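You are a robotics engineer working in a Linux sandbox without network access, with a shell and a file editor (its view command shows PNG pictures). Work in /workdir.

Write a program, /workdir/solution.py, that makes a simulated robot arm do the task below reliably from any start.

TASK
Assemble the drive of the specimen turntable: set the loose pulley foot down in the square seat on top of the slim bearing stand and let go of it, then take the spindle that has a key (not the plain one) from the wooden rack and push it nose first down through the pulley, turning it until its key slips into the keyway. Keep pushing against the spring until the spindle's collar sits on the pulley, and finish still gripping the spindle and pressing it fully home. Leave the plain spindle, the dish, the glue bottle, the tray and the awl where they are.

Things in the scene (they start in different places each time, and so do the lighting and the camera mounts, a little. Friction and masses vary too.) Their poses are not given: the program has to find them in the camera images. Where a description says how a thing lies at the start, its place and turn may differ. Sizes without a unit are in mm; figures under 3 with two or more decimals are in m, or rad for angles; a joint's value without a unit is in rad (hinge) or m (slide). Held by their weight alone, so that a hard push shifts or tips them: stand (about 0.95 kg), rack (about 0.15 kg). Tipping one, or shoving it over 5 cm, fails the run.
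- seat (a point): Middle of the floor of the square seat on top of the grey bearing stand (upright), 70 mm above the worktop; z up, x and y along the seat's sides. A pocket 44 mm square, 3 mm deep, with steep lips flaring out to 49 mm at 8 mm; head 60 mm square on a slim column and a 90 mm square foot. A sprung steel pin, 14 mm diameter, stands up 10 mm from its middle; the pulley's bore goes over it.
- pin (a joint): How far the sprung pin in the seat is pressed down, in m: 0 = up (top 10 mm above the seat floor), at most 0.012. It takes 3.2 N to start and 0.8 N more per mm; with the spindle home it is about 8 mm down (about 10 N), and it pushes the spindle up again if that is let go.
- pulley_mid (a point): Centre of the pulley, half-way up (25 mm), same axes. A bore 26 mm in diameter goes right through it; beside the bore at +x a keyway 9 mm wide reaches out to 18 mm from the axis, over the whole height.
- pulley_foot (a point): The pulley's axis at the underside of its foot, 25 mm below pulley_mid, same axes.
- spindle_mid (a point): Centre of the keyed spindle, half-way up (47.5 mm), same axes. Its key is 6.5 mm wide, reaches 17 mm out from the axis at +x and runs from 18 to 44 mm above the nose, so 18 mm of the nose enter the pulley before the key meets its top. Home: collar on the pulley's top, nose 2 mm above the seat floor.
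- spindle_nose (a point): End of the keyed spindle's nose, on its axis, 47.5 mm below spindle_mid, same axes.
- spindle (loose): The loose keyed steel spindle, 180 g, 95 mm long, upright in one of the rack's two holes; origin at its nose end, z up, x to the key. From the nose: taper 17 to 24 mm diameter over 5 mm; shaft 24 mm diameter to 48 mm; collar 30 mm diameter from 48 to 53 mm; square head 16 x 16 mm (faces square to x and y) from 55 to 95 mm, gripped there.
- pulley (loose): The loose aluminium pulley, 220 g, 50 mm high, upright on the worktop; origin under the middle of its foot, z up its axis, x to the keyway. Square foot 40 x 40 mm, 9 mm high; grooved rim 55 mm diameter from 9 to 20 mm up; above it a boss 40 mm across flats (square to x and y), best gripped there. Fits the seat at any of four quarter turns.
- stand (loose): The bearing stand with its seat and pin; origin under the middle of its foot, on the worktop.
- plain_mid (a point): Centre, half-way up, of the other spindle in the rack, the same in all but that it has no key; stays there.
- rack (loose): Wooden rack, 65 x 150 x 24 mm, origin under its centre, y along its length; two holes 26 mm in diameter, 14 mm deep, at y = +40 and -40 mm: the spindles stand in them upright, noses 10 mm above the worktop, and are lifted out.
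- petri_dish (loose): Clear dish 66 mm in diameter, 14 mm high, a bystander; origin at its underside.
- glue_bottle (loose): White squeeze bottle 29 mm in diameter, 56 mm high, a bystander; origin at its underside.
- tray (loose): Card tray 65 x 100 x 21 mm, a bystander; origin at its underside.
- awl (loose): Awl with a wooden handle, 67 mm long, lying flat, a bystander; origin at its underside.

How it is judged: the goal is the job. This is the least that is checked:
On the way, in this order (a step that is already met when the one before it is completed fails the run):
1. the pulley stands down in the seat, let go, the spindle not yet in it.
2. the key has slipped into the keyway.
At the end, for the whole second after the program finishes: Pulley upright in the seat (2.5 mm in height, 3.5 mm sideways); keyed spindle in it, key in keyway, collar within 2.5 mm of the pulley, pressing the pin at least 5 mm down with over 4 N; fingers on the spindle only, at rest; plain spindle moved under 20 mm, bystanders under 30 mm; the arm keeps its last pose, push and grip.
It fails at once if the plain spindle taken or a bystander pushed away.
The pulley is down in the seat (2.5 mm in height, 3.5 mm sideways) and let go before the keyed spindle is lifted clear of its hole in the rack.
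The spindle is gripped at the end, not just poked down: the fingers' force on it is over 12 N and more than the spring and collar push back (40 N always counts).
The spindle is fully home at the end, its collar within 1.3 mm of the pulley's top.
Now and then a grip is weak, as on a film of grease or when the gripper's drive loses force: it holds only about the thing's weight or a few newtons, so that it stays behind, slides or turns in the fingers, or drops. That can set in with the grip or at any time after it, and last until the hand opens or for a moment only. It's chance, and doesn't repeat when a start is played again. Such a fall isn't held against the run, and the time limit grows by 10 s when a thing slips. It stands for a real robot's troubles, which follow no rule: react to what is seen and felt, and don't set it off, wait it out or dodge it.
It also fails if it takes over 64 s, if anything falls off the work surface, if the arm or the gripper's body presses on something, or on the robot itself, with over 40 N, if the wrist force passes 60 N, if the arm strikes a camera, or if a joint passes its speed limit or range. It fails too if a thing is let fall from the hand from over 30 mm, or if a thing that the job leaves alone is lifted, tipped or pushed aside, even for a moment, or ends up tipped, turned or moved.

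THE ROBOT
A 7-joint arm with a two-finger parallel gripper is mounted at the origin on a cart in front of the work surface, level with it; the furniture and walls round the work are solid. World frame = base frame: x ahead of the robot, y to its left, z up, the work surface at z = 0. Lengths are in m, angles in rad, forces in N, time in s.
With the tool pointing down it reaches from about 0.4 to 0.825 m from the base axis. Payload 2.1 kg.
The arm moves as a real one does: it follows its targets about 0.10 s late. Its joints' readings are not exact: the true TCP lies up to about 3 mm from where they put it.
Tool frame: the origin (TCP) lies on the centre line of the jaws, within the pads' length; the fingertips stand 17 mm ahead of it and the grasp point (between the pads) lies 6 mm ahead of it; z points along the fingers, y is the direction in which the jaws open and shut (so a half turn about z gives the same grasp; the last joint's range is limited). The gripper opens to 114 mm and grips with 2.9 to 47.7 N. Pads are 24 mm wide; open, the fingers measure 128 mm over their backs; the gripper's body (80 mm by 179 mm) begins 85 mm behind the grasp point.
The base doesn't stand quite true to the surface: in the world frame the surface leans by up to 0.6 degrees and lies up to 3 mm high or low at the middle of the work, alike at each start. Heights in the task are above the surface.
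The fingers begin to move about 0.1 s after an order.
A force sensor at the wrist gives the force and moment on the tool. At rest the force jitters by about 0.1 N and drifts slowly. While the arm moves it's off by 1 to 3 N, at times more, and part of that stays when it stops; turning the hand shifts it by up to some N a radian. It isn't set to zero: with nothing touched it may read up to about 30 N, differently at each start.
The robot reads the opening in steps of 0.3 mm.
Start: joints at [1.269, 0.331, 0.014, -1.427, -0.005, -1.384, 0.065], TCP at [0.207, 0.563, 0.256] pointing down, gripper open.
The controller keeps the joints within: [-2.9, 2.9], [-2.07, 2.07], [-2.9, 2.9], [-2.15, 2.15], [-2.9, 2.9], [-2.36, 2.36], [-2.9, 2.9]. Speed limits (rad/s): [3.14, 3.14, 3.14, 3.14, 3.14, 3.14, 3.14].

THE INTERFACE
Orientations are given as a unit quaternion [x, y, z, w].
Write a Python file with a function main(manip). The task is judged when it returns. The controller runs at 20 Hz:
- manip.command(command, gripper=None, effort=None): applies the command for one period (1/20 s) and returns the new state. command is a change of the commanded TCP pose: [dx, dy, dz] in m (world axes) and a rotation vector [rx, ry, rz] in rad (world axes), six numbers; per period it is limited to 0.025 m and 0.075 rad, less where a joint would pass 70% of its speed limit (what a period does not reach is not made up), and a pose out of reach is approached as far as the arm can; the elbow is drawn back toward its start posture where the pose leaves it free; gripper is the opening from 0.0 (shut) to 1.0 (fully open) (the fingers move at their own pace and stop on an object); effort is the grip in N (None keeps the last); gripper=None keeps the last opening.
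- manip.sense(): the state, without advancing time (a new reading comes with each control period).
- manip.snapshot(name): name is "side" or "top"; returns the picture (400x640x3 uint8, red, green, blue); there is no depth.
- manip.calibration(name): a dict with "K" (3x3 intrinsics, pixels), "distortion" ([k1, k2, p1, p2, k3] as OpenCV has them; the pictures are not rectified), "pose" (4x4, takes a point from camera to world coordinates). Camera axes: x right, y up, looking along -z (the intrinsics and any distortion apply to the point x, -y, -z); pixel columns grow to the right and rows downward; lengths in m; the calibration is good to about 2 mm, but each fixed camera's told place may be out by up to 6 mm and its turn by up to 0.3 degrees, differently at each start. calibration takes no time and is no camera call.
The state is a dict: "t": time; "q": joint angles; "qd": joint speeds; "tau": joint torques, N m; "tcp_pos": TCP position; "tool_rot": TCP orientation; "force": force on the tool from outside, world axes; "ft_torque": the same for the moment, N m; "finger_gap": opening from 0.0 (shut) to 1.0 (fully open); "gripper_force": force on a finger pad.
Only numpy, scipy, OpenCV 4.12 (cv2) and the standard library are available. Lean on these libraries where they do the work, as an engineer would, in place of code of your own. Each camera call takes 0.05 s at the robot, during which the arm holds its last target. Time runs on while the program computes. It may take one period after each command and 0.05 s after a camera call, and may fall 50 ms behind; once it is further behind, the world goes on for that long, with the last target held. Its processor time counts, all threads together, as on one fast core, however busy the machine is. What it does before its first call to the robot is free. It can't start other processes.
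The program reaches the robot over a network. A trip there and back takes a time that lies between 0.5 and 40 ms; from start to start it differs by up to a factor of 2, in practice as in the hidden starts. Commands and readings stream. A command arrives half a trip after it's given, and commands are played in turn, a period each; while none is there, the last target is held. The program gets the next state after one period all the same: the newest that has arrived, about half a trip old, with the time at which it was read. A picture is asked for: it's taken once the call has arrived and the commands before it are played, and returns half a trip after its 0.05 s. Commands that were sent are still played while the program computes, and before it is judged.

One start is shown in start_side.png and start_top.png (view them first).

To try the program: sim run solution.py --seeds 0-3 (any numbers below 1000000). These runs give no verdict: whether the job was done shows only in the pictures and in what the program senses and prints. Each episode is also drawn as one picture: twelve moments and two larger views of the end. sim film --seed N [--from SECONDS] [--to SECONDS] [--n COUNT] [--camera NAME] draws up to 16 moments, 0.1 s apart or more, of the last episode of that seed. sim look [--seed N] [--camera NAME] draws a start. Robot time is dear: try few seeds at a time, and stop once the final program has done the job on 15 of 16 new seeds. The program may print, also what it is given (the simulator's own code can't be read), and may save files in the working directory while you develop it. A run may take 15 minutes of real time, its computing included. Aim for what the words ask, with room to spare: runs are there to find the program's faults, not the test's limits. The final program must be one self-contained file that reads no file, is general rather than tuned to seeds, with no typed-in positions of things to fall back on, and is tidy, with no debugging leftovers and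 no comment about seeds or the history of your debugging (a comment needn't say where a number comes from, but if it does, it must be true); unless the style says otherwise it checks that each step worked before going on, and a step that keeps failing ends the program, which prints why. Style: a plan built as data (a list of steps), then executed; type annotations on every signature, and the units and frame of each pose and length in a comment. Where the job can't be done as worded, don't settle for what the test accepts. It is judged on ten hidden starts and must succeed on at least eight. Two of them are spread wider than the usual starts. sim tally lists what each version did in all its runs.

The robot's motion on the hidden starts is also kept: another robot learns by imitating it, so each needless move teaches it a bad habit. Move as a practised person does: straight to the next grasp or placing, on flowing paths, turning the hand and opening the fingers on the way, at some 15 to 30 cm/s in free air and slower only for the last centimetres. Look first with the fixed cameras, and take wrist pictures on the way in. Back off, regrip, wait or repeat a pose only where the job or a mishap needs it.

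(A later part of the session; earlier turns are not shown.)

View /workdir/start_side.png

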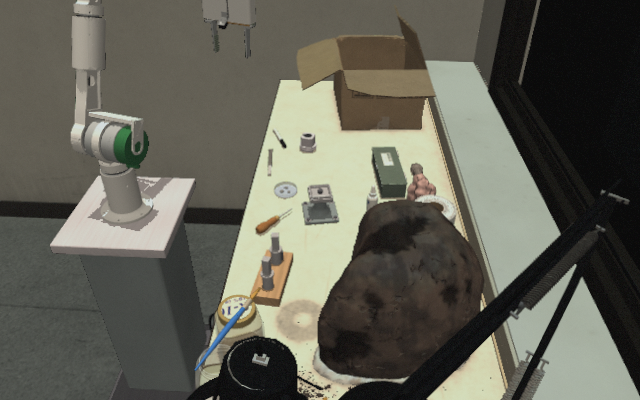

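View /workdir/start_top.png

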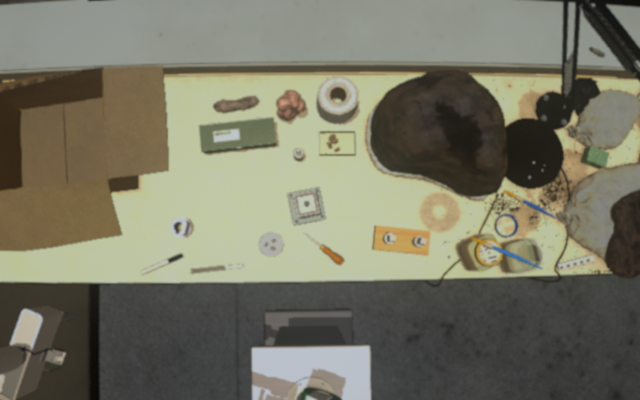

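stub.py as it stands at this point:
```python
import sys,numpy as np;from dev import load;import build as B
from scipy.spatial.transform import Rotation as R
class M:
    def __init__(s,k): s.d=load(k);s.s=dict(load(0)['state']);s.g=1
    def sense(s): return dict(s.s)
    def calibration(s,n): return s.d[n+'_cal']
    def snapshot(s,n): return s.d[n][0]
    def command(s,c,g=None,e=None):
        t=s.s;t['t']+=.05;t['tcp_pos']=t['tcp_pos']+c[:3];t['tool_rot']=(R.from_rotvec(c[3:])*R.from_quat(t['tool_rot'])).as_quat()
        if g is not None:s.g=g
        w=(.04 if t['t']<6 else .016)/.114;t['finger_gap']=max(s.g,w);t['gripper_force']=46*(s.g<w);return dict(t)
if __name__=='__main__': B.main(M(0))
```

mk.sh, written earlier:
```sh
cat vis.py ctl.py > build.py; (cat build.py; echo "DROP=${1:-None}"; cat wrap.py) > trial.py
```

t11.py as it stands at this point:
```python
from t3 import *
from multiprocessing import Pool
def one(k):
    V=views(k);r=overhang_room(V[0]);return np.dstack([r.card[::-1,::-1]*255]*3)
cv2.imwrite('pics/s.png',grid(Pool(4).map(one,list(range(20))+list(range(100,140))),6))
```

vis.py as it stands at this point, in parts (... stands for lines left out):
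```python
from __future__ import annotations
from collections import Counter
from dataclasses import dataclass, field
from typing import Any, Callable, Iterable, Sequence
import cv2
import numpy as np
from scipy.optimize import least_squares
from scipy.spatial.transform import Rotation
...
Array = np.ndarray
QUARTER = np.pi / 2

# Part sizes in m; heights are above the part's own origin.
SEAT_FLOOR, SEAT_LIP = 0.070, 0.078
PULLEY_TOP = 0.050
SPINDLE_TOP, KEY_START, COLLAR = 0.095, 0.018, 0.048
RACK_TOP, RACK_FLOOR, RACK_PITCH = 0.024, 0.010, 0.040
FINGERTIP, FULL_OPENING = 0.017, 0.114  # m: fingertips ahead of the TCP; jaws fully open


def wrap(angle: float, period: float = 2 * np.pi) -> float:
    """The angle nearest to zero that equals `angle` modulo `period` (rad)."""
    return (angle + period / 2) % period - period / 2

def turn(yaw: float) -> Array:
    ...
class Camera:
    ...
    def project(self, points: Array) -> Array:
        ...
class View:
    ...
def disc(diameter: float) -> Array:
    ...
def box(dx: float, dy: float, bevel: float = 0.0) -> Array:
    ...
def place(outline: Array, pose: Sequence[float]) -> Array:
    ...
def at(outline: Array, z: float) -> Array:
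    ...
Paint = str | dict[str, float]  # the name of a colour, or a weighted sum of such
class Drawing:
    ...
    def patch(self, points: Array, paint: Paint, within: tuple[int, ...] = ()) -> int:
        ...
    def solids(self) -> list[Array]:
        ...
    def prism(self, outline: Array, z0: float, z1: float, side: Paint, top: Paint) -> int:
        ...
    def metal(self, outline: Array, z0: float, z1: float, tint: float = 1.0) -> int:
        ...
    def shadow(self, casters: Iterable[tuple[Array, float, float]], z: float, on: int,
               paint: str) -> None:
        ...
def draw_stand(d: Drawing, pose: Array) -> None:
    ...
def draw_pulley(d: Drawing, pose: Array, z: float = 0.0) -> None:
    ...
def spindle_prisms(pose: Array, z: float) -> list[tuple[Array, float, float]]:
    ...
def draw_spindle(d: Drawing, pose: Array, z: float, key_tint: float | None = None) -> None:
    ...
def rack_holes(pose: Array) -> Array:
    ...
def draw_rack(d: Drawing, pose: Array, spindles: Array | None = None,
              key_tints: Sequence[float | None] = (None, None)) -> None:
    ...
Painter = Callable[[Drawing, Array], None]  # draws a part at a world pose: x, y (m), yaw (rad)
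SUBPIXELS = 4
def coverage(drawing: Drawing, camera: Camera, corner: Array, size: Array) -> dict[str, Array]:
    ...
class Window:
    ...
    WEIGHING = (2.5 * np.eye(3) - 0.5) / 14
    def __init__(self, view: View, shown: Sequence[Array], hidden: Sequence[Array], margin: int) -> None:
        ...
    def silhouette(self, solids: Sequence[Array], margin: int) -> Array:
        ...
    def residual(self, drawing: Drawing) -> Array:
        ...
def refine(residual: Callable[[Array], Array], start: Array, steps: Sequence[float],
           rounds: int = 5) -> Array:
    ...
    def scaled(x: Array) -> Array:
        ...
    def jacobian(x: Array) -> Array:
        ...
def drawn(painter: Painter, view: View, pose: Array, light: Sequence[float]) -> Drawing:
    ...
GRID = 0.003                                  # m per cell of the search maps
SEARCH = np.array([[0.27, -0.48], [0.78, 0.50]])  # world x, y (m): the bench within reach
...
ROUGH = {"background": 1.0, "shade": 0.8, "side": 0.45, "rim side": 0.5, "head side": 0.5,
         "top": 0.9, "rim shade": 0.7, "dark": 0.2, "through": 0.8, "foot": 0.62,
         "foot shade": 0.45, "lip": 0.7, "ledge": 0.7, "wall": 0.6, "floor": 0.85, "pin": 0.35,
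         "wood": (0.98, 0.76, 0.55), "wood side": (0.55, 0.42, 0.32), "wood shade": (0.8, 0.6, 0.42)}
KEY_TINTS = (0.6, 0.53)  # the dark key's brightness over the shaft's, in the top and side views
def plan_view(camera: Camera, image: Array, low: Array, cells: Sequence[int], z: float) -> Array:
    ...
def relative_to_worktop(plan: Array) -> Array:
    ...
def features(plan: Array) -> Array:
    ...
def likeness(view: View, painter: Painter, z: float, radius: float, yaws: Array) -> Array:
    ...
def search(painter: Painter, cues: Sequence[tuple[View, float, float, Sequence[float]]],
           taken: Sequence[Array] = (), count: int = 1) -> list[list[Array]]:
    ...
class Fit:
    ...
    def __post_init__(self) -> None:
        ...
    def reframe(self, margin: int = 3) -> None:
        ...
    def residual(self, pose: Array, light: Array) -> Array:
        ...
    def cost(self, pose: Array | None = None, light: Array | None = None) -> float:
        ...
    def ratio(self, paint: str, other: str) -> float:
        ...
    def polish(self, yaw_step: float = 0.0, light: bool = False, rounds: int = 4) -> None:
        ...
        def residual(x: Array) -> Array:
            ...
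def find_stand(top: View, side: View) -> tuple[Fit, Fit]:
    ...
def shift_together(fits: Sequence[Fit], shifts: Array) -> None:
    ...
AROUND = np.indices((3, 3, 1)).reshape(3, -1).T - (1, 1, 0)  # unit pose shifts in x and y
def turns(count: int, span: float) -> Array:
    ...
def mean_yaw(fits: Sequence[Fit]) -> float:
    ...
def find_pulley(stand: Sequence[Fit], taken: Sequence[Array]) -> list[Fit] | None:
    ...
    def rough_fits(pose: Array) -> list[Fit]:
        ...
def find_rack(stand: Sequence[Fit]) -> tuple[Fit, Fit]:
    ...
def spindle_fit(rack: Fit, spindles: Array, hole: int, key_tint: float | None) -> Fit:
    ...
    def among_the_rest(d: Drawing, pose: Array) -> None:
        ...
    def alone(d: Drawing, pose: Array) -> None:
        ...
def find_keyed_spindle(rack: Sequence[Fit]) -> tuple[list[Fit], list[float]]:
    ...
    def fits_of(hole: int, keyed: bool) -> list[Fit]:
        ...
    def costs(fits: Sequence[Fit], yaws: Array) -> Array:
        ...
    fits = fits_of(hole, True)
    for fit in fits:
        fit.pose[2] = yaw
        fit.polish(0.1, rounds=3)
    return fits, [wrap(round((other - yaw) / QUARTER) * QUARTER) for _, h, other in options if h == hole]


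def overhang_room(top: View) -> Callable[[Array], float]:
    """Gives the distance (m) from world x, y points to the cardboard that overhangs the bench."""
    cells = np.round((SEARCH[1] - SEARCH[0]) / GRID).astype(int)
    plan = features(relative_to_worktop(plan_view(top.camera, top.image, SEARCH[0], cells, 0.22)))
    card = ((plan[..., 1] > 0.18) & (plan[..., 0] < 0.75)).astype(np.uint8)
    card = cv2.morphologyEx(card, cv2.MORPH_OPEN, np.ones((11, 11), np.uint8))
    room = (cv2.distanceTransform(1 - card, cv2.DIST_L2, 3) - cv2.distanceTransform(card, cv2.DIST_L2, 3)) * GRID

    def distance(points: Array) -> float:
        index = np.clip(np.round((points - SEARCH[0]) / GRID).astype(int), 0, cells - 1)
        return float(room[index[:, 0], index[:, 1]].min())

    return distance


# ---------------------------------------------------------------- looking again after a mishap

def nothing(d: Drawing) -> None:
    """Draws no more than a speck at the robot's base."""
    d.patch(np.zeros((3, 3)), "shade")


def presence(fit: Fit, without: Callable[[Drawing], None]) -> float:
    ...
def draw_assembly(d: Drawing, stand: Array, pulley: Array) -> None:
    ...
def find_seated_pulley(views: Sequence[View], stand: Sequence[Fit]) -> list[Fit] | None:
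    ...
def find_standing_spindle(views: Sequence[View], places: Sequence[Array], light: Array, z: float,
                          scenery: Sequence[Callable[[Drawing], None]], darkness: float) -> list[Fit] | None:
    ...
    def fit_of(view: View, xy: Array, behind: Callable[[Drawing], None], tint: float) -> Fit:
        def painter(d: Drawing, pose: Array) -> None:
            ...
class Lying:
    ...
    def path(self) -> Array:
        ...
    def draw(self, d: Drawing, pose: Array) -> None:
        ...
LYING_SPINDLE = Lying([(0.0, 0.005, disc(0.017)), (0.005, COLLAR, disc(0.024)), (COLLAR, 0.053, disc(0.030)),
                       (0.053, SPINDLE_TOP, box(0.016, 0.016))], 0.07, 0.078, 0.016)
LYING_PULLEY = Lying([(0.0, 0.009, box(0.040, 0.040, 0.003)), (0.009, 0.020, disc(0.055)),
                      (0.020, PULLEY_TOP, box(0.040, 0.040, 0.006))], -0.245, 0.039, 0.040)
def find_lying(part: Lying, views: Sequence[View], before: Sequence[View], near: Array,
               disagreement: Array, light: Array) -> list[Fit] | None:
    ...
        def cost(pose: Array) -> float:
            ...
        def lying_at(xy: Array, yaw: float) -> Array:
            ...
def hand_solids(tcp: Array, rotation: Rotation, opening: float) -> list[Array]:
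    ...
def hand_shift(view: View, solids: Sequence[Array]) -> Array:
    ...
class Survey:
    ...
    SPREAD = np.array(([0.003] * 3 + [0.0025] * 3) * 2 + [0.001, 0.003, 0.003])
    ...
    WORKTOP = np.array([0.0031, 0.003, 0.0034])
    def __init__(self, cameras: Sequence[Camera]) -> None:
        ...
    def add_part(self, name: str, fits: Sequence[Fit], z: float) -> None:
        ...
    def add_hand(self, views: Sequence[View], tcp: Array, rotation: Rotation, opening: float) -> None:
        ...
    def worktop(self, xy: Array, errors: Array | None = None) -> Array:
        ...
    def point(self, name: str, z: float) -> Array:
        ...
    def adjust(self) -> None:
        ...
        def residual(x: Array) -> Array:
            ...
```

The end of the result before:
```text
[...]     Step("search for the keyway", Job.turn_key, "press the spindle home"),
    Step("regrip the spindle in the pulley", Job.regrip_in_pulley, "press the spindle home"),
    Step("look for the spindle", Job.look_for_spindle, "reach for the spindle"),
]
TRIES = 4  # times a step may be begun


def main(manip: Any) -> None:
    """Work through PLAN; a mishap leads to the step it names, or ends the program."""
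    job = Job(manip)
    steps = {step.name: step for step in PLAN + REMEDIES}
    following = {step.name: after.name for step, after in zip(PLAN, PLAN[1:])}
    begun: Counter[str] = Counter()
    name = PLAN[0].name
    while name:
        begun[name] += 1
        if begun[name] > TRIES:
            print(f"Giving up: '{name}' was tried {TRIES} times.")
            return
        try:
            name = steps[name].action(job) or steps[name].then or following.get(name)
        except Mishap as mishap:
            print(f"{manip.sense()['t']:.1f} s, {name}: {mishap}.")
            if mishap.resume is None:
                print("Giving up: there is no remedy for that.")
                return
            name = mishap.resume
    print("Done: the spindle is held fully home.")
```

```bash
cd /workdir && python - <<'E'
s=open('ctl.py').read()
a='''"only the spindle's end is gripped", "regrip the spindle in the pulley")
'''
s=s.replace(a,a+'''        print(f"The spring gave {sank * 1000:.1f} mm up to the stop; pushing with {arm.force[2]:.0f} N, "
              f"gripping with {arm.state['gripper_force']:.0f} N.")
''')
open('ctl.py','w').write(s)
E
sh mk.sh; grep -v 'print(.DBG' build.py > solution.py; sim run solution.py --seeds 30-33 2>&1 | grep -v drawn
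```

```text
seed 30: stopped at 3.07 s: the arm or the gripper's body pressed on something with over 40 N (gripper body/arm wrist3 on near_stack_c0) (3.07 s, 0.89 s of it while the program computed)
  peaks (forces smoothed over 0.04 s; joint_speed as a share of its limit): {'wrist_N': 44.33, 'joint_speed': 0.89}
seed 31: ran (16.45 s, 0.98 s of it while the program computed)
  peaks (forces smoothed over 0.04 s; joint_speed as a share of its limit): {'wrist_N': 13.27, 'joint_speed': 0.31}
  printed:
    The spring gave 8.0 mm up to the stop; pushing with 14 N, gripping with 46 N.
    Done: the spindle is held fully home.
seed 32: ran (16.51 s, 0.94 s of it while the program computed)
  peaks (forces smoothed over 0.04 s; joint_speed as a share of its limit): {'wrist_N': 14.85, 'joint_speed': 0.34}
  printed:
    The spring gave 7.5 mm up to the stop; pushing with 15 N, gripping with 46 N.
    Done: the spindle is held fully home.
seed 33: ran (17.13 s, 1.07 s of it while the program computed)
  peaks (forces smoothed over 0.04 s; joint_speed as a share of its limit): {'wrist_N': 15.68, 'joint_speed': 0.34}
  printed:
    The spring gave 7.5 mm up to the stop; pushing with 15 N, gripping with 46 N.
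    Done: the spindle is held fully home.
4 run
```

```bash
cd /workdir && sim film --seed 30 --from 2.3 --to 3.1 --n 8; sim film --seed 30 --from 2.3 --to 3.1 --n 4 --camera top; ls -t pics | head -5; sim look --seed 30
```

```text
picture: /workdir/pics/part_1_30.png
picture: /workdir/pics/part_2_30.png
part_2_30.png
part_1_30.png
film_61_33.png
film_61_32.png
film_61_31.png
picture: /workdir/pics/look_364.png
```

View /workdir/pics/part_1_30.png

View /workdir/pics/part_2_30.png

View /workdir/pics/look_364.png

```bash
cd /workdir && cat dev.py grab.py; ls looks | head -5; grep -l "looks" *.py
```

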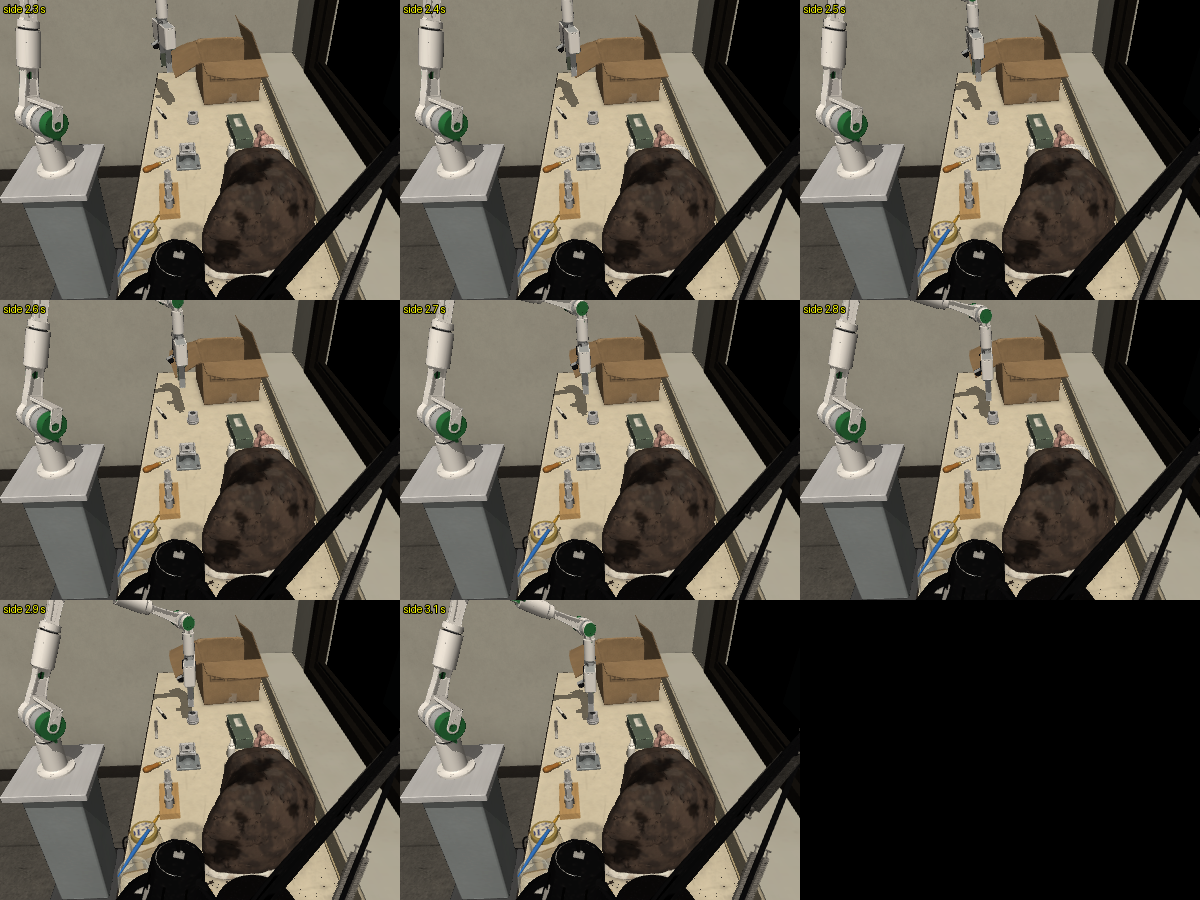

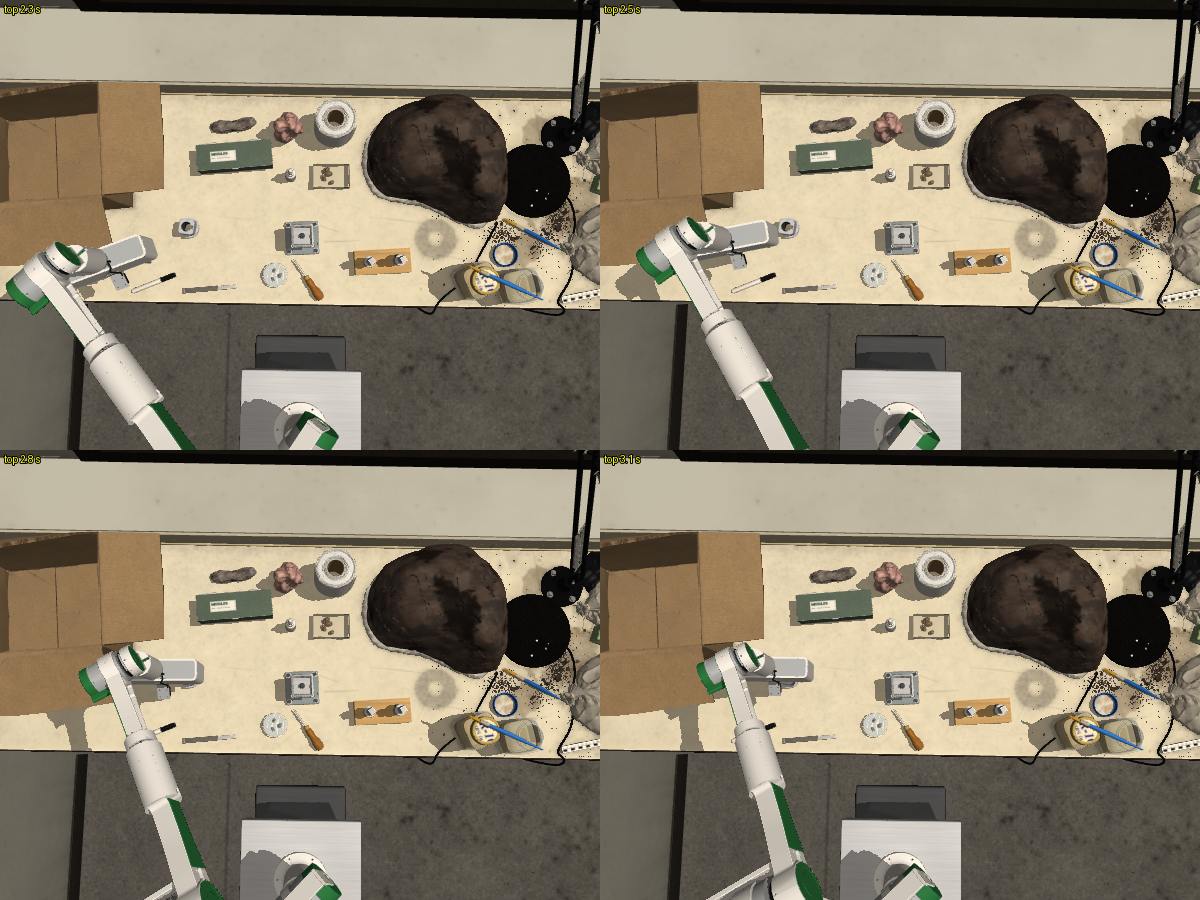

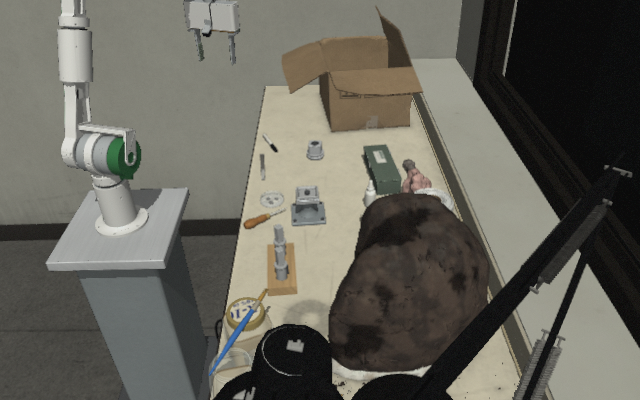

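```text
import pickle,cv2,numpy as np
def load(k): return pickle.load(open(f'data/g{k}.pkl','rb'))
def proj(cal,P):
    P=np.atleast_2d(P).astype(float);T=np.linalg.inv(cal['pose']);c=(P@T[:3,:3].T+T[:3,3])*[1,-1,-1]
    return cv2.projectPoints(c,np.zeros(3),np.zeros(3),cal['K'],cal['distortion'])[0][:,0]
def unproj(cal,uv,z):
    n=cv2.undistortPoints(np.array(uv,float).reshape(1,1,2),cal['K'],cal['distortion'])[0,0]
    d=cal['pose'][:3,:3]@[n[0],-n[1],-1];o=cal['pose'][:3,3];return o+d*(z-o[2])/d[2]
def crop(im,uv,w,h,s,interp=cv2.INTER_CUBIC):
    u,v=np.round(uv).astype(int);im=cv2.copyMakeBorder(im,60,60,60,60,cv2.BORDER_REPLICATE)
    return cv2.resize(im[v+60-h:v+60+h,u+60-w:u+60+w],None,fx=s,fy=s,interpolation=interp)
def grid(L,n):
    L=list(L)
    while len(L)%n: L.append(L[0]*0)
    return np.clip(np.vstack([np.hstack(L[i:i+n]) for i in range(0,len(L),n)])[...,::-1],0,255).astype(np.uint8)
import numpy as np, pickle, os
def main(manip):
    d={'state':manip.sense()}
    for n in ('side','top'):
        d[n+'_cal']=manip.calibration(n)
        d[n]=[manip.snapshot(n) for _ in range(3)]
    k=len(os.listdir('data'))
    pickle.dump(d,open(f'data/g{k}.pkl','wb'))
    print(k)
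0_side.png
0_top.png
100_side.png
100_top.png
101_side.png
reg.py
```

```bash
cd /workdir && cat reg.py; cp pics/look_364.png looks/30_side.png; p=$(sim look --seed 30 --camera top | awk '{print $2}'); cp $p looks/30_top.png; ls data | wc -l
```

```text
from dev import *
from vis import *
# approximate calibration for look pictures: register to pictures of known pose
sift=cv2.SIFT_create(contrastThreshold=.015);bf=cv2.BFMatcher()
def feat(im): return sift.detectAndCompute(cv2.cvtColor(im,cv2.COLOR_RGB2GRAY),None)
refs={n:[(load(k)[n+'_cal'],*feat(load(k)[n][0])) for k in range(20)] for n in('side','top')}
def rays(cal,uv):
    n=cv2.undistortPoints(np.array(uv,float).reshape(-1,1,2),cal['K'],cal['distortion'])[:,0]
    return np.c_[n[:,0],-n[:,1],-np.ones(len(n))]@cal['pose'][:3,:3].T
for s in range(180,280):
    d={}
    for n in('side','top'):
        im=cv2.imread(f'looks/{s}_{n}.png')[...,::-1].copy();kp,de=feat(im);P=[];U=[]
        for cal,kr,dr in refs[n]:
            m=[a for a,b in bf.knnMatch(de,dr,k=2) if a.distance<.7*b.distance]
            r=rays(cal,[kr[a.trainIdx].pt for a in m]);o=cal['pose'][:3,3]
            p=o+r*((.01-o[2])/r[:,2])[:,None];u=np.array([kp[a.queryIdx].pt for a in m])
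            ok=(p[:,0]>.3)&(p[:,0]<.95)&(abs(p[:,1])<.6);P.append(p[ok]);U.append(u[ok])
        P=np.vstack(P);U=np.vstack(U);T0=np.mean([r[0]['pose'] for r in refs[n]],0);R0=Rotation.from_matrix(T0[:3,:3])
        def pose(x):
            T=np.eye(4);T[:3,:3]=(Rotation.from_rotvec(x[:3])*R0).as_matrix();T[:3,3]=T0[:3,3]+x[3:];return T
        f=lambda x:np.r_[(Camera(cal['K'],cal['distortion'],pose(x),1).project(P)-U).ravel(),x[3:]/.01]
        x=np.zeros(6)
        for sc in(10,3,1): x=least_squares(f,x,loss='cauchy',f_scale=sc,x_scale=.01).x
        d[n]=[im];d[n+'_cal']=dict(K=cal['K'],distortion=cal['distortion'],pose=pose(x))
    pickle.dump(d,open(f'data/g{s}.pkl','wb'))
206
```

```bash
cd /workdir && export OMP_NUM_THREADS=1; sed 's/range(180,280)/[30]/' reg.py > reg30.py && python reg30.py && cat > t16.py <<'E'
import stub,build as B,io,contextlib,numpy as np,pickle
from multiprocessing import Pool
def one(k):
    with contextlib.redirect_stdout(io.StringIO()):
        j=B.Job(stub.M(k));j.find_parts()
    xy=j.survey.places['pulley'];body=np.column_stack([np.repeat([-0.024, 0.024], 13), np.tile(np.linspace(-0.09, 0.09, 13), 2)])
    ys=j.pick_yaw+np.array([0,np.pi/2])
    return k,xy.round(3),round(np.degrees(j.pick_yaw)),[round(j.room(B.place(body,np.r_[xy,y]))*1e3) for y in ys],j.survey.places['stand'].round(3),j.survey.places['spindle'].round(3),round(np.degrees(j.arm.yaw))
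r=Pool(4).map(one,list(range(26))+[30]+list(range(100,280)))
pickle.dump(r,open('logs/p.pkl','wb'))
for x in sorted(r,key=lambda x:x[3][0])[:30]:print(x)
for i in(1,4,5): a=np.array([x[i] for x in r]);print(a.min(0),a.max(0))
E
python t16.py
python - <<'E'
import sys;sys.path.insert(0,'/workdir')
from dev import *
import build as B
d=load(30);A=[]
top=B.Camera(**d['top_cal'],blur=1);side=B.Camera(**d['side_cal'],blur=1)
A=[crop(d['top'][0],(130,180),60,60,7),crop(d['top'][0],(60,180),60,60,7)]
cv2.imwrite('pics/s.png',np.hstack([cv2.resize(d['top'][0][60:280,0:240],None,fx=3,fy=3,interpolation=cv2.INTER_CUBIC),cv2.resize(d['side'][0][0:165,260:440],None,fx=4,fy=4,interpolation=cv2.INTER_CUBIC)])[...,::-1])
print(top.eye,side.eye)
E
```

View /workdir/pics/s.png

```text
(164, array([0.542, 0.336]), 86, [-23, -23], array([0.523, 0.096]), array([ 0.447, -0.104]), 70)
(197, array([0.473, 0.378]), 37, [-6, -10], array([0.591, 0.068]), array([ 0.456, -0.163]), 70)
(258, array([0.513, 0.361]), 62, [-6, -23], array([0.496, 0.114]), array([ 0.431, -0.079]), 70)
(171, array([0.515, 0.335]), 71, [3, -17], array([0.504, 0.057]), array([ 0.494, -0.227]), 70)
(110, array([0.566, 0.307]), 12, [6, -17], array([0.618, 0.084]), array([ 0.485, -0.107]), 70)
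(181, array([0.519, 0.334]), -4, [6, -17], array([0.515, 0.056]), array([ 0.416, -0.226]), 70)
(30, array([0.523, 0.309]), -2, [8, 3], array([0.501, 0.004]), array([ 0.443, -0.255]), 70)
(105, array([0.539, 0.319]), 15, [11, -29], array([0.507, 0.097]), array([ 0.434, -0.221]), 70)
(148, array([0.457, 0.377]), 95, [11, -23], array([0.549, 0.11 ]), array([ 0.461, -0.075]), 70)
(271, array([0.536, 0.306]), 82, [11, 6], array([0.553, 0.146]), array([ 0.426, -0.069]), 70)
(6, array([0.466, 0.339]), 111, [12, 11], array([ 0.45 , -0.045]), array([ 0.391, -0.32 ]), 70)
(183, array([0.593, 0.295]), 87, [14, -36], array([0.58, 0.06]), array([ 0.462, -0.157]), 70)
(103, array([0.5  , 0.314]), -4, [17, 3], array([ 0.445, -0.074]), array([ 0.403, -0.321]), 70)
(261, array([0.568, 0.275]), 100, [17, 14], array([ 0.534, -0.04 ]), array([ 0.498, -0.332]), 70)
(167, array([0.585, 0.287]), 90, [20, -20], array([0.574, 0.139]), array([ 0.559, -0.149]), 70)
(232, array([0.477, 0.326]), 83, [23, 29], array([ 0.56 , -0.041]), array([ 0.473, -0.258]), 70)
(135, array([0.561, 0.26 ]), 13, [26, 29], array([ 0.471, -0.084]), array([ 0.424, -0.249]), 70)
(151, array([0.578, 0.266]), 29, [26, 3], array([0.558, 0.127]), array([ 0.485, -0.13 ]), 70)
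(157, array([0.532, 0.317]), 18, [28, -20], array([ 0.51 , -0.042]), array([ 0.471, -0.328]), 70)
(252, array([0.491, 0.311]), -8, [28, 19], array([0.55 , 0.058]), array([ 0.43 , -0.133]), 70)
(121, array([0.472, 0.342]), 83, [29, 17], array([ 0.514, -0.046]), array([ 0.413, -0.323]), 70)
(2, array([0.569, 0.244]), 16, [32, 40], array([0.563, 0.095]), array([ 0.484, -0.147]), 70)
(169, array([0.461, 0.325]), 102, [32, 26], array([ 0.562, -0.013]), array([ 0.505, -0.243]), 70)
(198, array([0.497, 0.284]), 87, [32, 44], array([0.582, 0.055]), array([ 0.47 , -0.134]), 70)
(221, array([0.481, 0.294]), 88, [32, 58], array([ 0.561, -0.026]), array([ 0.469, -0.266]), 70)
(190, array([0.588, 0.263]), 49, [36, -17], array([0.578, 0.034]), array([ 0.526, -0.173]), 70)
(138, array([0.468, 0.316]), 101, [37, 37], array([ 0.568, -0.03 ]), array([ 0.453, -0.311]), 70)
(123, array([0.488, 0.319]), 12, [40, 20], array([0.478, 0.043]), array([ 0.416, -0.087]), 70)
(152, array([0.474, 0.311]), 20, [40, 34], array([ 0.492, -0.051]), array([ 0.424, -0.211]), 70)
(191, array([0.582, 0.233]), 115, [40, 32], array([0.537, 0.102]), array([ 0.404, -0.185]), 70)
[0.408 0.075] [0.618 0.378]
[ 0.418 -0.11 ] [0.618 0.155]
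[ 0.369 -0.333] [ 0.559 -0.03 ]
[0.37964088 0.00495706 1.40164167] [ 0.53563985 -1.10434011  0.8190194 ]
```

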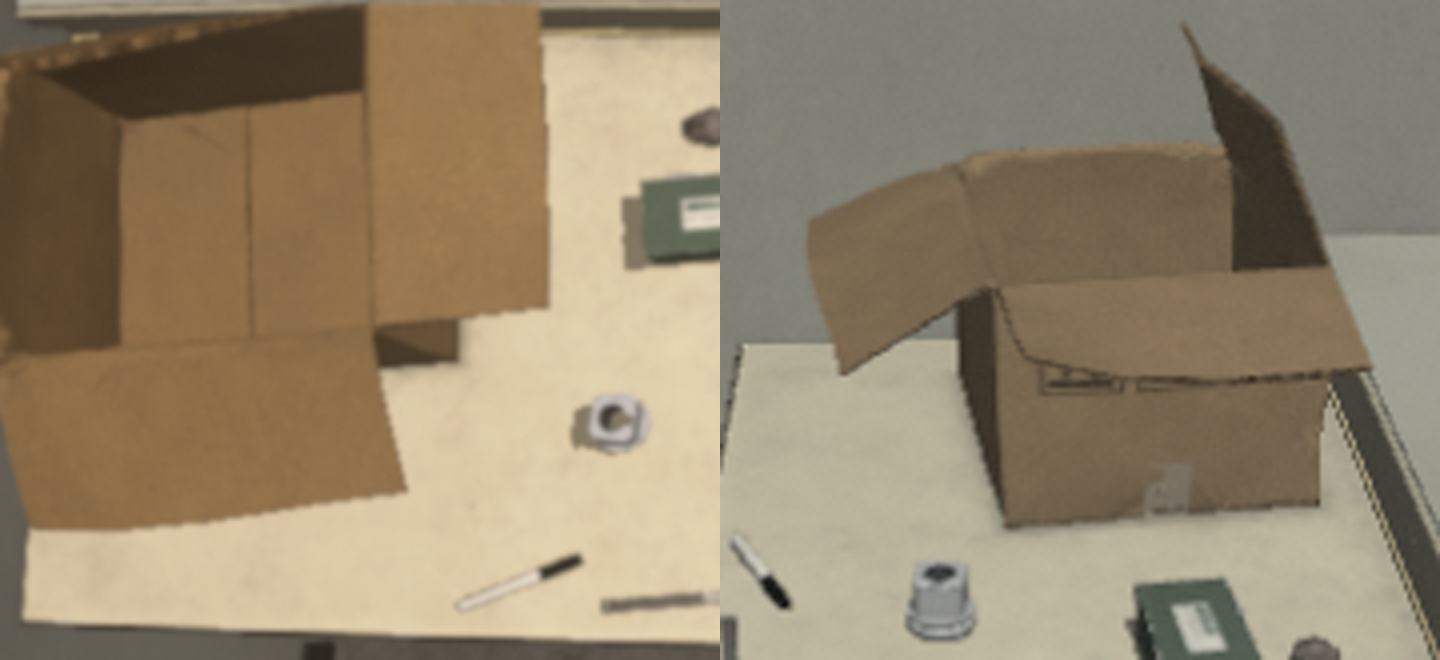

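```bash
cd /workdir && cat > t17.py <<'E'
from dev import *
np.set_printoptions(precision=3,suppress=True)
d=load(30)
def tri(a,b):
    A=[];y=[]
    for n,uv in(('top',a),('side',b)):
        c=d[n+'_cal'];o=c['pose'][:3,3];r=unproj(c,uv,0)-o;r/=np.linalg.norm(r);M=np.eye(3)-np.outer(r,r);A.append(M);y.append(M@o)
    p,res=np.linalg.lstsq(np.vstack(A),np.hstack(y),rcond=None)[:2];return p,np.sqrt(res)
T=lambda u,v:(u/3-.33,60+v/3-.33);S=lambda u,v:(260+(u-720)/4-.37,v/4-.37)
P={}
for n,a,b in[('A near',T(548,307),S(1030,358)),('A far',T(541,5),S(1371,370)),('B',T(407,490),S(843,374)),('corner',T(373,325),S(995,287)),('foot',T(459,361),S(1007,526)),('B far',T(30,528),S(808,221)),('corner far',T(365,5),S(1330,268)),('corner left',T(3,360),S(960,165))]:
    P[n]=tri(a,b)[0];print(n,*tri(a,b))
A=[]
for k in [0,1,2,3,4,5,6,7,30,164,197,258]:
    e=load(k);im=cv2.resize(e['top'][0][60:280,0:240],None,fx=1.5,fy=1.5)
    for p in P.values(): cv2.circle(im,tuple(((proj(e['top_cal'],p)[0]-(0,60))*1.5).astype(int)),2,(255,0,0),-1)
    A.append(im)
cv2.imwrite('pics/s.png',grid(A,4))
E
python t17.py
```

View /workdir/pics/s.png

```bash
cd /workdir && sim film --seed 30 --from 2.85 --to 3.07 --n 2; sim film --seed 30 --from 3.05 --n 1;  sim film --help
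```

```text
A near [0.595 0.33  0.22 ] [0.001]
A far [0.859 0.359 0.191] [0.001]
B [0.45  0.46  0.158] [0.]
corner [0.576 0.472 0.223] [0.003]
foot [0.58  0.471 0.009] [0.]
B far [0.408 0.789 0.174] [0.001]
corner far [0.849 0.501 0.22 ] [0.001]
corner left [0.55  0.797 0.22 ] [0.004]
```

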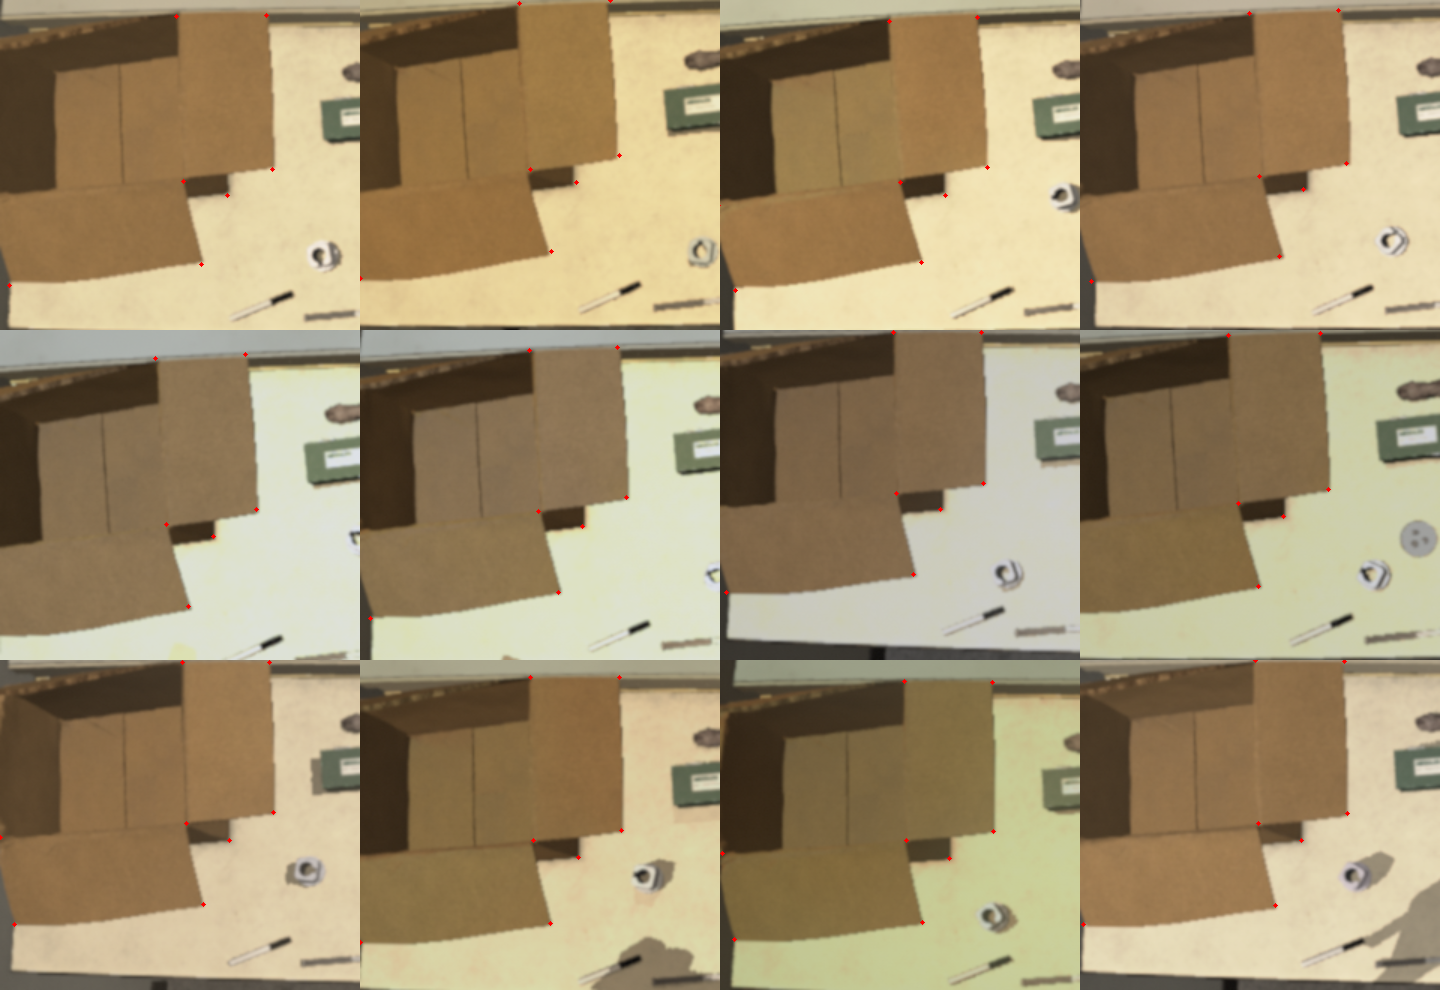

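```text
picture: /workdir/pics/part_3_30.png
picture: /workdir/pics/part_4_30.png
usage: sim film [-h] [--seed SEED] [--from START] [--to STOP] [--n N]
                [--camera CAMERA]

options:
  -h, --help       show this help message and exit
  --seed SEED
  --from START
  --to STOP
  --n N
  --camera CAMERA
```

View /workdir/pics/part_3_30.png

View /workdir/pics/film_61_30.png

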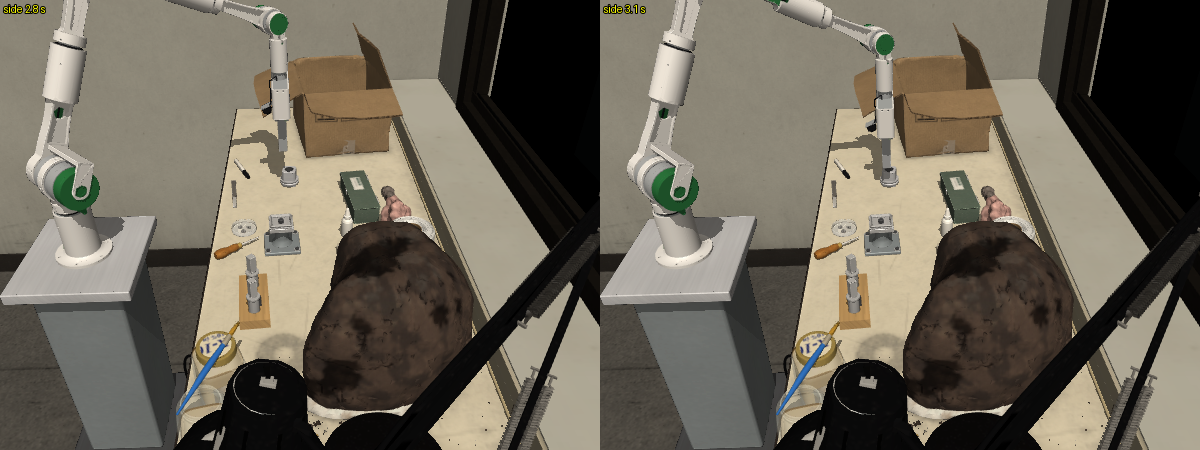

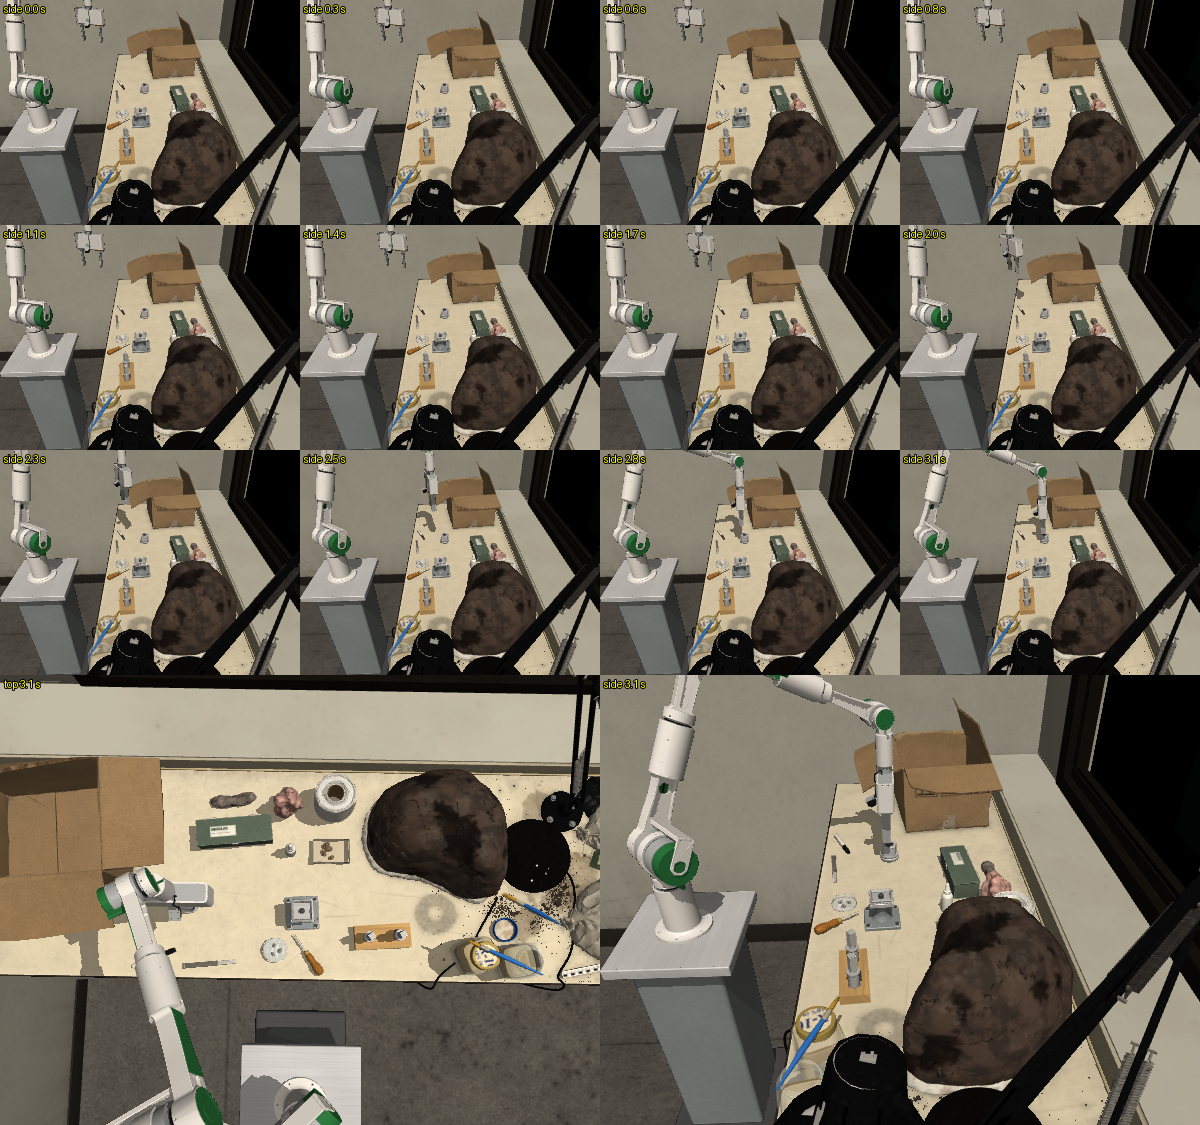

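```bash
cd /workdir && cat > pr3.py <<'E'

def main(manip):
    np.set_printoptions(precision=3,suppress=True)
    a=Arm(manip);a.wait(3)
    yaw=np.radians(48)
    def go(p,v=.2):
        p=np.array(p,float);a.glide(p,max(.4,1.9*np.linalg.norm(p-a.goal)/v))
    def probe(p,d,L,v=.035):
        go(p);a.wait(4);a.retrim(.8);a.wait(3);d=np.array(d)/np.linalg.norm(d)
        for i in range(int(L/v/.05)):
            a.step(a.goal+d*v*.05)
            if i==5:a.zero_force()
            if i>5 and np.linalg.norm(a.force)>6:
                print('hit tip',a.tcp-(0,0,.017),'from',np.array(p),a.force.round(1));break
        else: print('free tip',a.tcp-(0,0,.017),'from',np.array(p))
        go(p)
    a.travel(np.array([.47,.33,.27]),yaw,(0,1),(0,1),0.)
    n=np.array([.668,.745,0])
    for xy in((.545,.40),(.50,.44),(.575,.375),(.54,.45)):
        probe((*xy,.265),(0,0,-1),.11)
    go((.5,.33,.265))
    for p in((.495,.365,.205),(.495,.365,.175),(.46,.40,.175),(.53,.335,.20)):
        probe(p,n,.07)
E
sed '/^def main/,$d' solution.py > probe3.py; cat pr3.py >> probe3.py; sim run probe3.py --seeds 31 | grep -v drawn
cat > t18.py <<'E'
import pickle,glob,numpy as np,build as B
from scipy.spatial import ConvexHull
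from scipy.spatial.transform import Rotation as R
H=ConvexHull([[.595,.33,.22],[.859,.359,.191],[.45,.46,.158],[.576,.472,.223],[.58,.471,0],[.408,.789,.174],[.849,.501,.22],[.55,.797,.22],[.85,.5,0],[.55,.8,0]]).equations
body=np.vstack([B.at(B.box(.047,.179,.007),z) for z in np.linspace(-.182,-.1,9)])
for f in glob.glob('logs/r_*')+glob.glob('keep/r_*'):
    L=pickle.load(open(f,'rb'))['L']
    if not L: continue
    d=[((R.from_quat(s['tool_rot']).apply(body)+s['tcp_pos'])@H[:,:3].T+H[:,3]).max(1).min() for s in L];i=np.argmin(d)
    M=R.from_quat(L[i]['tool_rot']).as_matrix()
    if d[i]<.05:print(f,round(d[i]*1e3),L[i]['t'],L[i]['tcp_pos'].round(3),np.degrees(np.arctan2(M[1,0],M[0,0])).round())
E
python t18.py; cat kin.py
```

```text
seed 31: ran (25.55 s)
  peaks (forces smoothed over 0.04 s; joint_speed as a share of its limit): {'wrist_N': 15.07, 'joint_speed': 0.19}
  printed:
    hit tip [0.546 0.399 0.214] from [0.545 0.4   0.265] [-0.9  0.1  6.2]
    hit tip [0.501 0.438 0.196] from [0.5   0.44  0.265] [-0.8  0.3  6.7]
    hit tip [0.575 0.375 0.225] from [0.575 0.375 0.265] [-1.   0.6  8.9]
    hit tip [0.541 0.448 0.217] from [0.54  0.45  0.265] [-0.6  0.   8. ]
    hit tip [0.516 0.387 0.188] from [0.495 0.365 0.205] [-6.1 -5.1  4.2]
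    hit tip [0.516 0.386 0.157] from [0.495 0.365 0.175] [-6.9 -4.8  5. ]
    hit tip [0.48  0.42  0.158] from [0.46  0.4   0.175] [-4.5 -4.2  3. ]
    hit tip [0.548 0.356 0.183] from [0.53  0.335 0.2  ] [-6.1 -3.5  3.3]
1 run
logs/r_798b2.pkl 15 3.2167 [0.47  0.338 0.055] 21.0
logs/r_8ac0b.pkl 13 4.0417 [0.571 0.245 0.05 ] 16.0
logs/r_08dfe.pkl 45 4.8667 [0.481 0.308 0.095] 44.0
logs/r_e94d5.pkl 30 4.3667 [0.436 0.346 0.053] 70.0
logs/r_fb914.pkl 41 4.825 [0.472 0.304 0.069] 63.0
logs/r_e67f6.pkl 34 3.65 [0.469 0.289 0.048] 13.0
logs/r_1b27b.pkl 15 5.0833 [0.521 0.321 0.048] 64.0
logs/r_a97b8.pkl 36 3.1833 [0.53  0.273 0.139] 76.0
logs/r_18587.pkl 48 4.6333 [0.468 0.28  0.073] 24.0
keep/r_18587.pkl 48 4.6333 [0.468 0.28  0.073] 24.0
import pickle,numpy as np
from scipy.spatial.transform import Rotation as R
from scipy.optimize import least_squares
np.set_printoptions(precision=2,suppress=True,linewidth=200)
LL=[pickle.load(open(f'logs/{n}.pkl','rb'))['L'] for n in('probe','r_e67f6','r_92fe5')]
S=[s for L in LL for s in L[::10]]
def fk(q,p,sg):
    T=np.eye(3);x=np.zeros(3)
    for i,ax in enumerate('zyzyzyz'):
        T=T@R.from_euler(ax,sg[i]*q[i]).as_matrix();x=x+T@p[i]
    return x,T
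if __name__=='__main__':
  import itertools
  best=[]
  for sg in itertools.product((1,-1),repeat=6):
    sg=(1,)+sg;Ms=np.array([fk(s['q'],np.zeros((7,3)),sg)[1].T@R.from_quat(s['tool_rot']).as_matrix() for s in S[::8]]);best.append((Ms.std(0).max(),sg,Ms.mean(0)))
  b=min(best,key=lambda b:b[0]);print(b);sg=b[1]
  def P(v): p=np.zeros((7,3));p[[0,1,3,5],2]=v[:4];p[[2,3],0]=v[4:6];return p
  r=least_squares(lambda v:np.ravel([fk(s['q'],P(v),sg)[0]-s['tcp_pos'] for s in S]),np.r_[[.3]*4,0,0]);print(r.x*1e3,np.abs(r.fun).max())
  L=LL[1]
  for s in L:
    if 9.5<s['t']<10.3 or 4.1<s['t']<4.6: print(f"{s['t']:.2f}",s['c'][:3]*1e3,(s['q']-[x for x in L if x['t']>(9.7 if s['t']>9 else 4.1)][0]['q'])*1e3,s['tau'])
```

```bash
cd /workdir && python kin.py | head -8; python - <<'E'
import pickle,numpy as np
np.set_printoptions(precision=2,suppress=True,linewidth=200)
L=pickle.load(open('/workdir/logs/r_e94d5.pkl','rb'))['L']
for s in L[::30]:print(s['tcp_pos'],s['q'])
E
```

```text
(np.float64(3.0836003742847387e-16), (1, 1, 1, -1, 1, -1, 1), array([[-1., -0.,  0.],
       [ 0., -1., -0.],
       [ 0., -0.,  1.]]))
[723.25 391.57 462.98 711.19  23.81  31.8 ] 0.04291878139112083
4.15 [0.   0.   0.19] [0. 0. 0. 0. 0. 0. 0.] [ -1.6  -22.01  -0.71   5.02  -0.44   0.24   0.09]
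4.20 [0.   0.   1.18] [-2.   -0.47  2.31 -0.25 -1.   -0.12  0.66] [ -1.52 -23.07  -0.88   5.12  -0.52   0.22   0.02]
4.25 [0.  0.  2.8] [-3.88 -1.39  4.65 -1.1  -2.25  0.66  1.59] [ -1.42 -25.5   -1.02   6.44  -0.6   -0.3    0.09]
4.30 [0.   0.   4.73] [-5.64 -3.18  6.81 -2.02 -3.85  1.35  3.38] [ -1.17 -29.14  -1.16   8.03  -0.62  -0.29  -0.01]
[0.2  0.56 0.25] [ 1.27  0.33  0.02 -1.43 -0.   -1.38  0.07]
[0.43 0.35 0.12] [ 0.86  0.35 -0.14 -1.73  0.05 -1.05 -0.53]
[0.44 0.35 0.05] [ 0.81  0.44 -0.09 -1.78  0.05 -0.92 -0.53]
[0.56 0.14 0.14] [ 0.52  0.42 -0.28 -1.6   0.12 -1.14 -0.01]
[0.58 0.12 0.11] [ 0.41  0.44 -0.18 -1.62  0.08 -1.08  0.08]
[ 0.51 -0.07  0.13] [ 0.19  0.31 -0.28 -1.79  0.08 -1.06  0.26]
[ 0.51 -0.07  0.1 ] [ 0.1   0.32 -0.19 -1.83  0.06 -1.    0.28]
[ 0.51 -0.07  0.09] [ 0.06  0.33 -0.13 -1.85  0.04 -0.97  0.3 ]
[ 0.53 -0.01  0.22] [ 0.04  0.21  0.01 -1.68 -0.01 -1.26 -0.27]
[0.58 0.12 0.2 ] [ 0.1   0.31  0.21 -1.58 -0.06 -1.26 -1.63]
[0.58 0.12 0.18] [ 0.18  0.34  0.11 -1.59 -0.03 -1.21 -1.62]
[0.58 0.12 0.16] [ 0.23  0.36  0.04 -1.61 -0.01 -1.17 -1.45]
```

```bash
cd /workdir && cp vis.py vis2.py && cp ctl.py ctl2.py && python - <<'E'
def rep(a,b):
    global s
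    assert s.count(a)==1,(s.count(a),a)
    s=s.replace(a,b)
s=open('vis.py').read()
a=s.index('def overhang_room');b=s.index('# ---------------------------------------------------------------- looking again')
s=s[:a]+'''def carton_room(top: View) -> Callable[[Array], float]:
    """Gives the least distance (m) from world points (n x 3, m) to the open carton on the bench.

    Its flaps overhang the work area. All within their convex outline counts as solid at their height,
    the solid narrowing from there to the carton's foot."""
    cells = np.round((SEARCH[1] - SEARCH[0] + (0, 0.15)) / GRID).astype(int)
    plan = features(relative_to_worktop(plan_view(top.camera, top.image, SEARCH[0], cells, FLAPS[1])))
    card = ((plan[..., 1] > 0.18) & (plan[..., 0] < 0.75)).astype(np.uint8)
    card = cv2.morphologyEx(card, cv2.MORPH_OPEN, np.ones((11, 11), np.uint8))
    _, pieces = cv2.connectedComponents(card)
    # The carton runs out of the map on the left, unlike the rack and the rock.
    carton = (np.isin(pieces, pieces[:, -1]) & (card > 0)).astype(np.uint8)
    if carton.any():
        cv2.fillConvexPoly(carton, cv2.convexHull(cv2.findNonZero(carton)), 1)
    outside, inside = (cv2.distanceTransform(mask, cv2.DIST_L2, 5) for mask in (1 - carton, carton))
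    room = (outside - inside) * GRID

    def distance(points: Array) -> float:
        i, j = np.clip(np.round((points[:, :2] - SEARCH[0]) / GRID).astype(int), 0, cells - 1).T
        beside = room[i, j] + 0.4 * np.maximum(FLAPS[0] - points[:, 2], 0)
        return float(np.maximum(beside, points[:, 2] - FLAPS[1]).min())

    return distance


'''+s[b:]
rep('''FINGERTIP, FULL_OPENING''','''FLAPS = (0.16, 0.22)  # lowest and highest edge of the carton's flaps
FINGERTIP, FULL_OPENING''')
open('vis.py','w').write(s)
E
cat > t19.py <<'E'
from dev import *
import vis as B
r=[]
for k in list(range(26))+[30]+list(range(100,280)):
    d=load(k);f=B.carton_room(B.View(B.Camera(**d['top_cal'],blur=1),d['top'][0].astype(np.float32)))
    r.append([k]+[round(1e3*f(np.array([[*p,.18]]))) for p in[(.595,.33),(.45,.46),(.5225,.395),(.7,.341),(.5,.3),(.42,.3),(.6,.2),(.5,0)]])
r=np.array(r);print(np.percentile(r[:,1:],[0,2,50,98,100],axis=0).round())
m=np.median(r[:,1:],0);print(r[np.abs(r[:,1:]-m).max(1)>10])
E
python t19.py
```

```text
[[ -4. -17. -15. -15.  76. 125. 126. 345.]
 [ -2. -13. -13. -12.  79. 127. 129. 348.]
 [  4. -10.  -8.  -9.  83. 131. 132. 352.]
 [  9.  -6.  -3.  -3.  87. 136. 138. 357.]
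 [ 13.  -3.   3.  -3.  91. 140. 139. 359.]]
[[ 21  13  -3   3  -3  91 140 139 359]]
```

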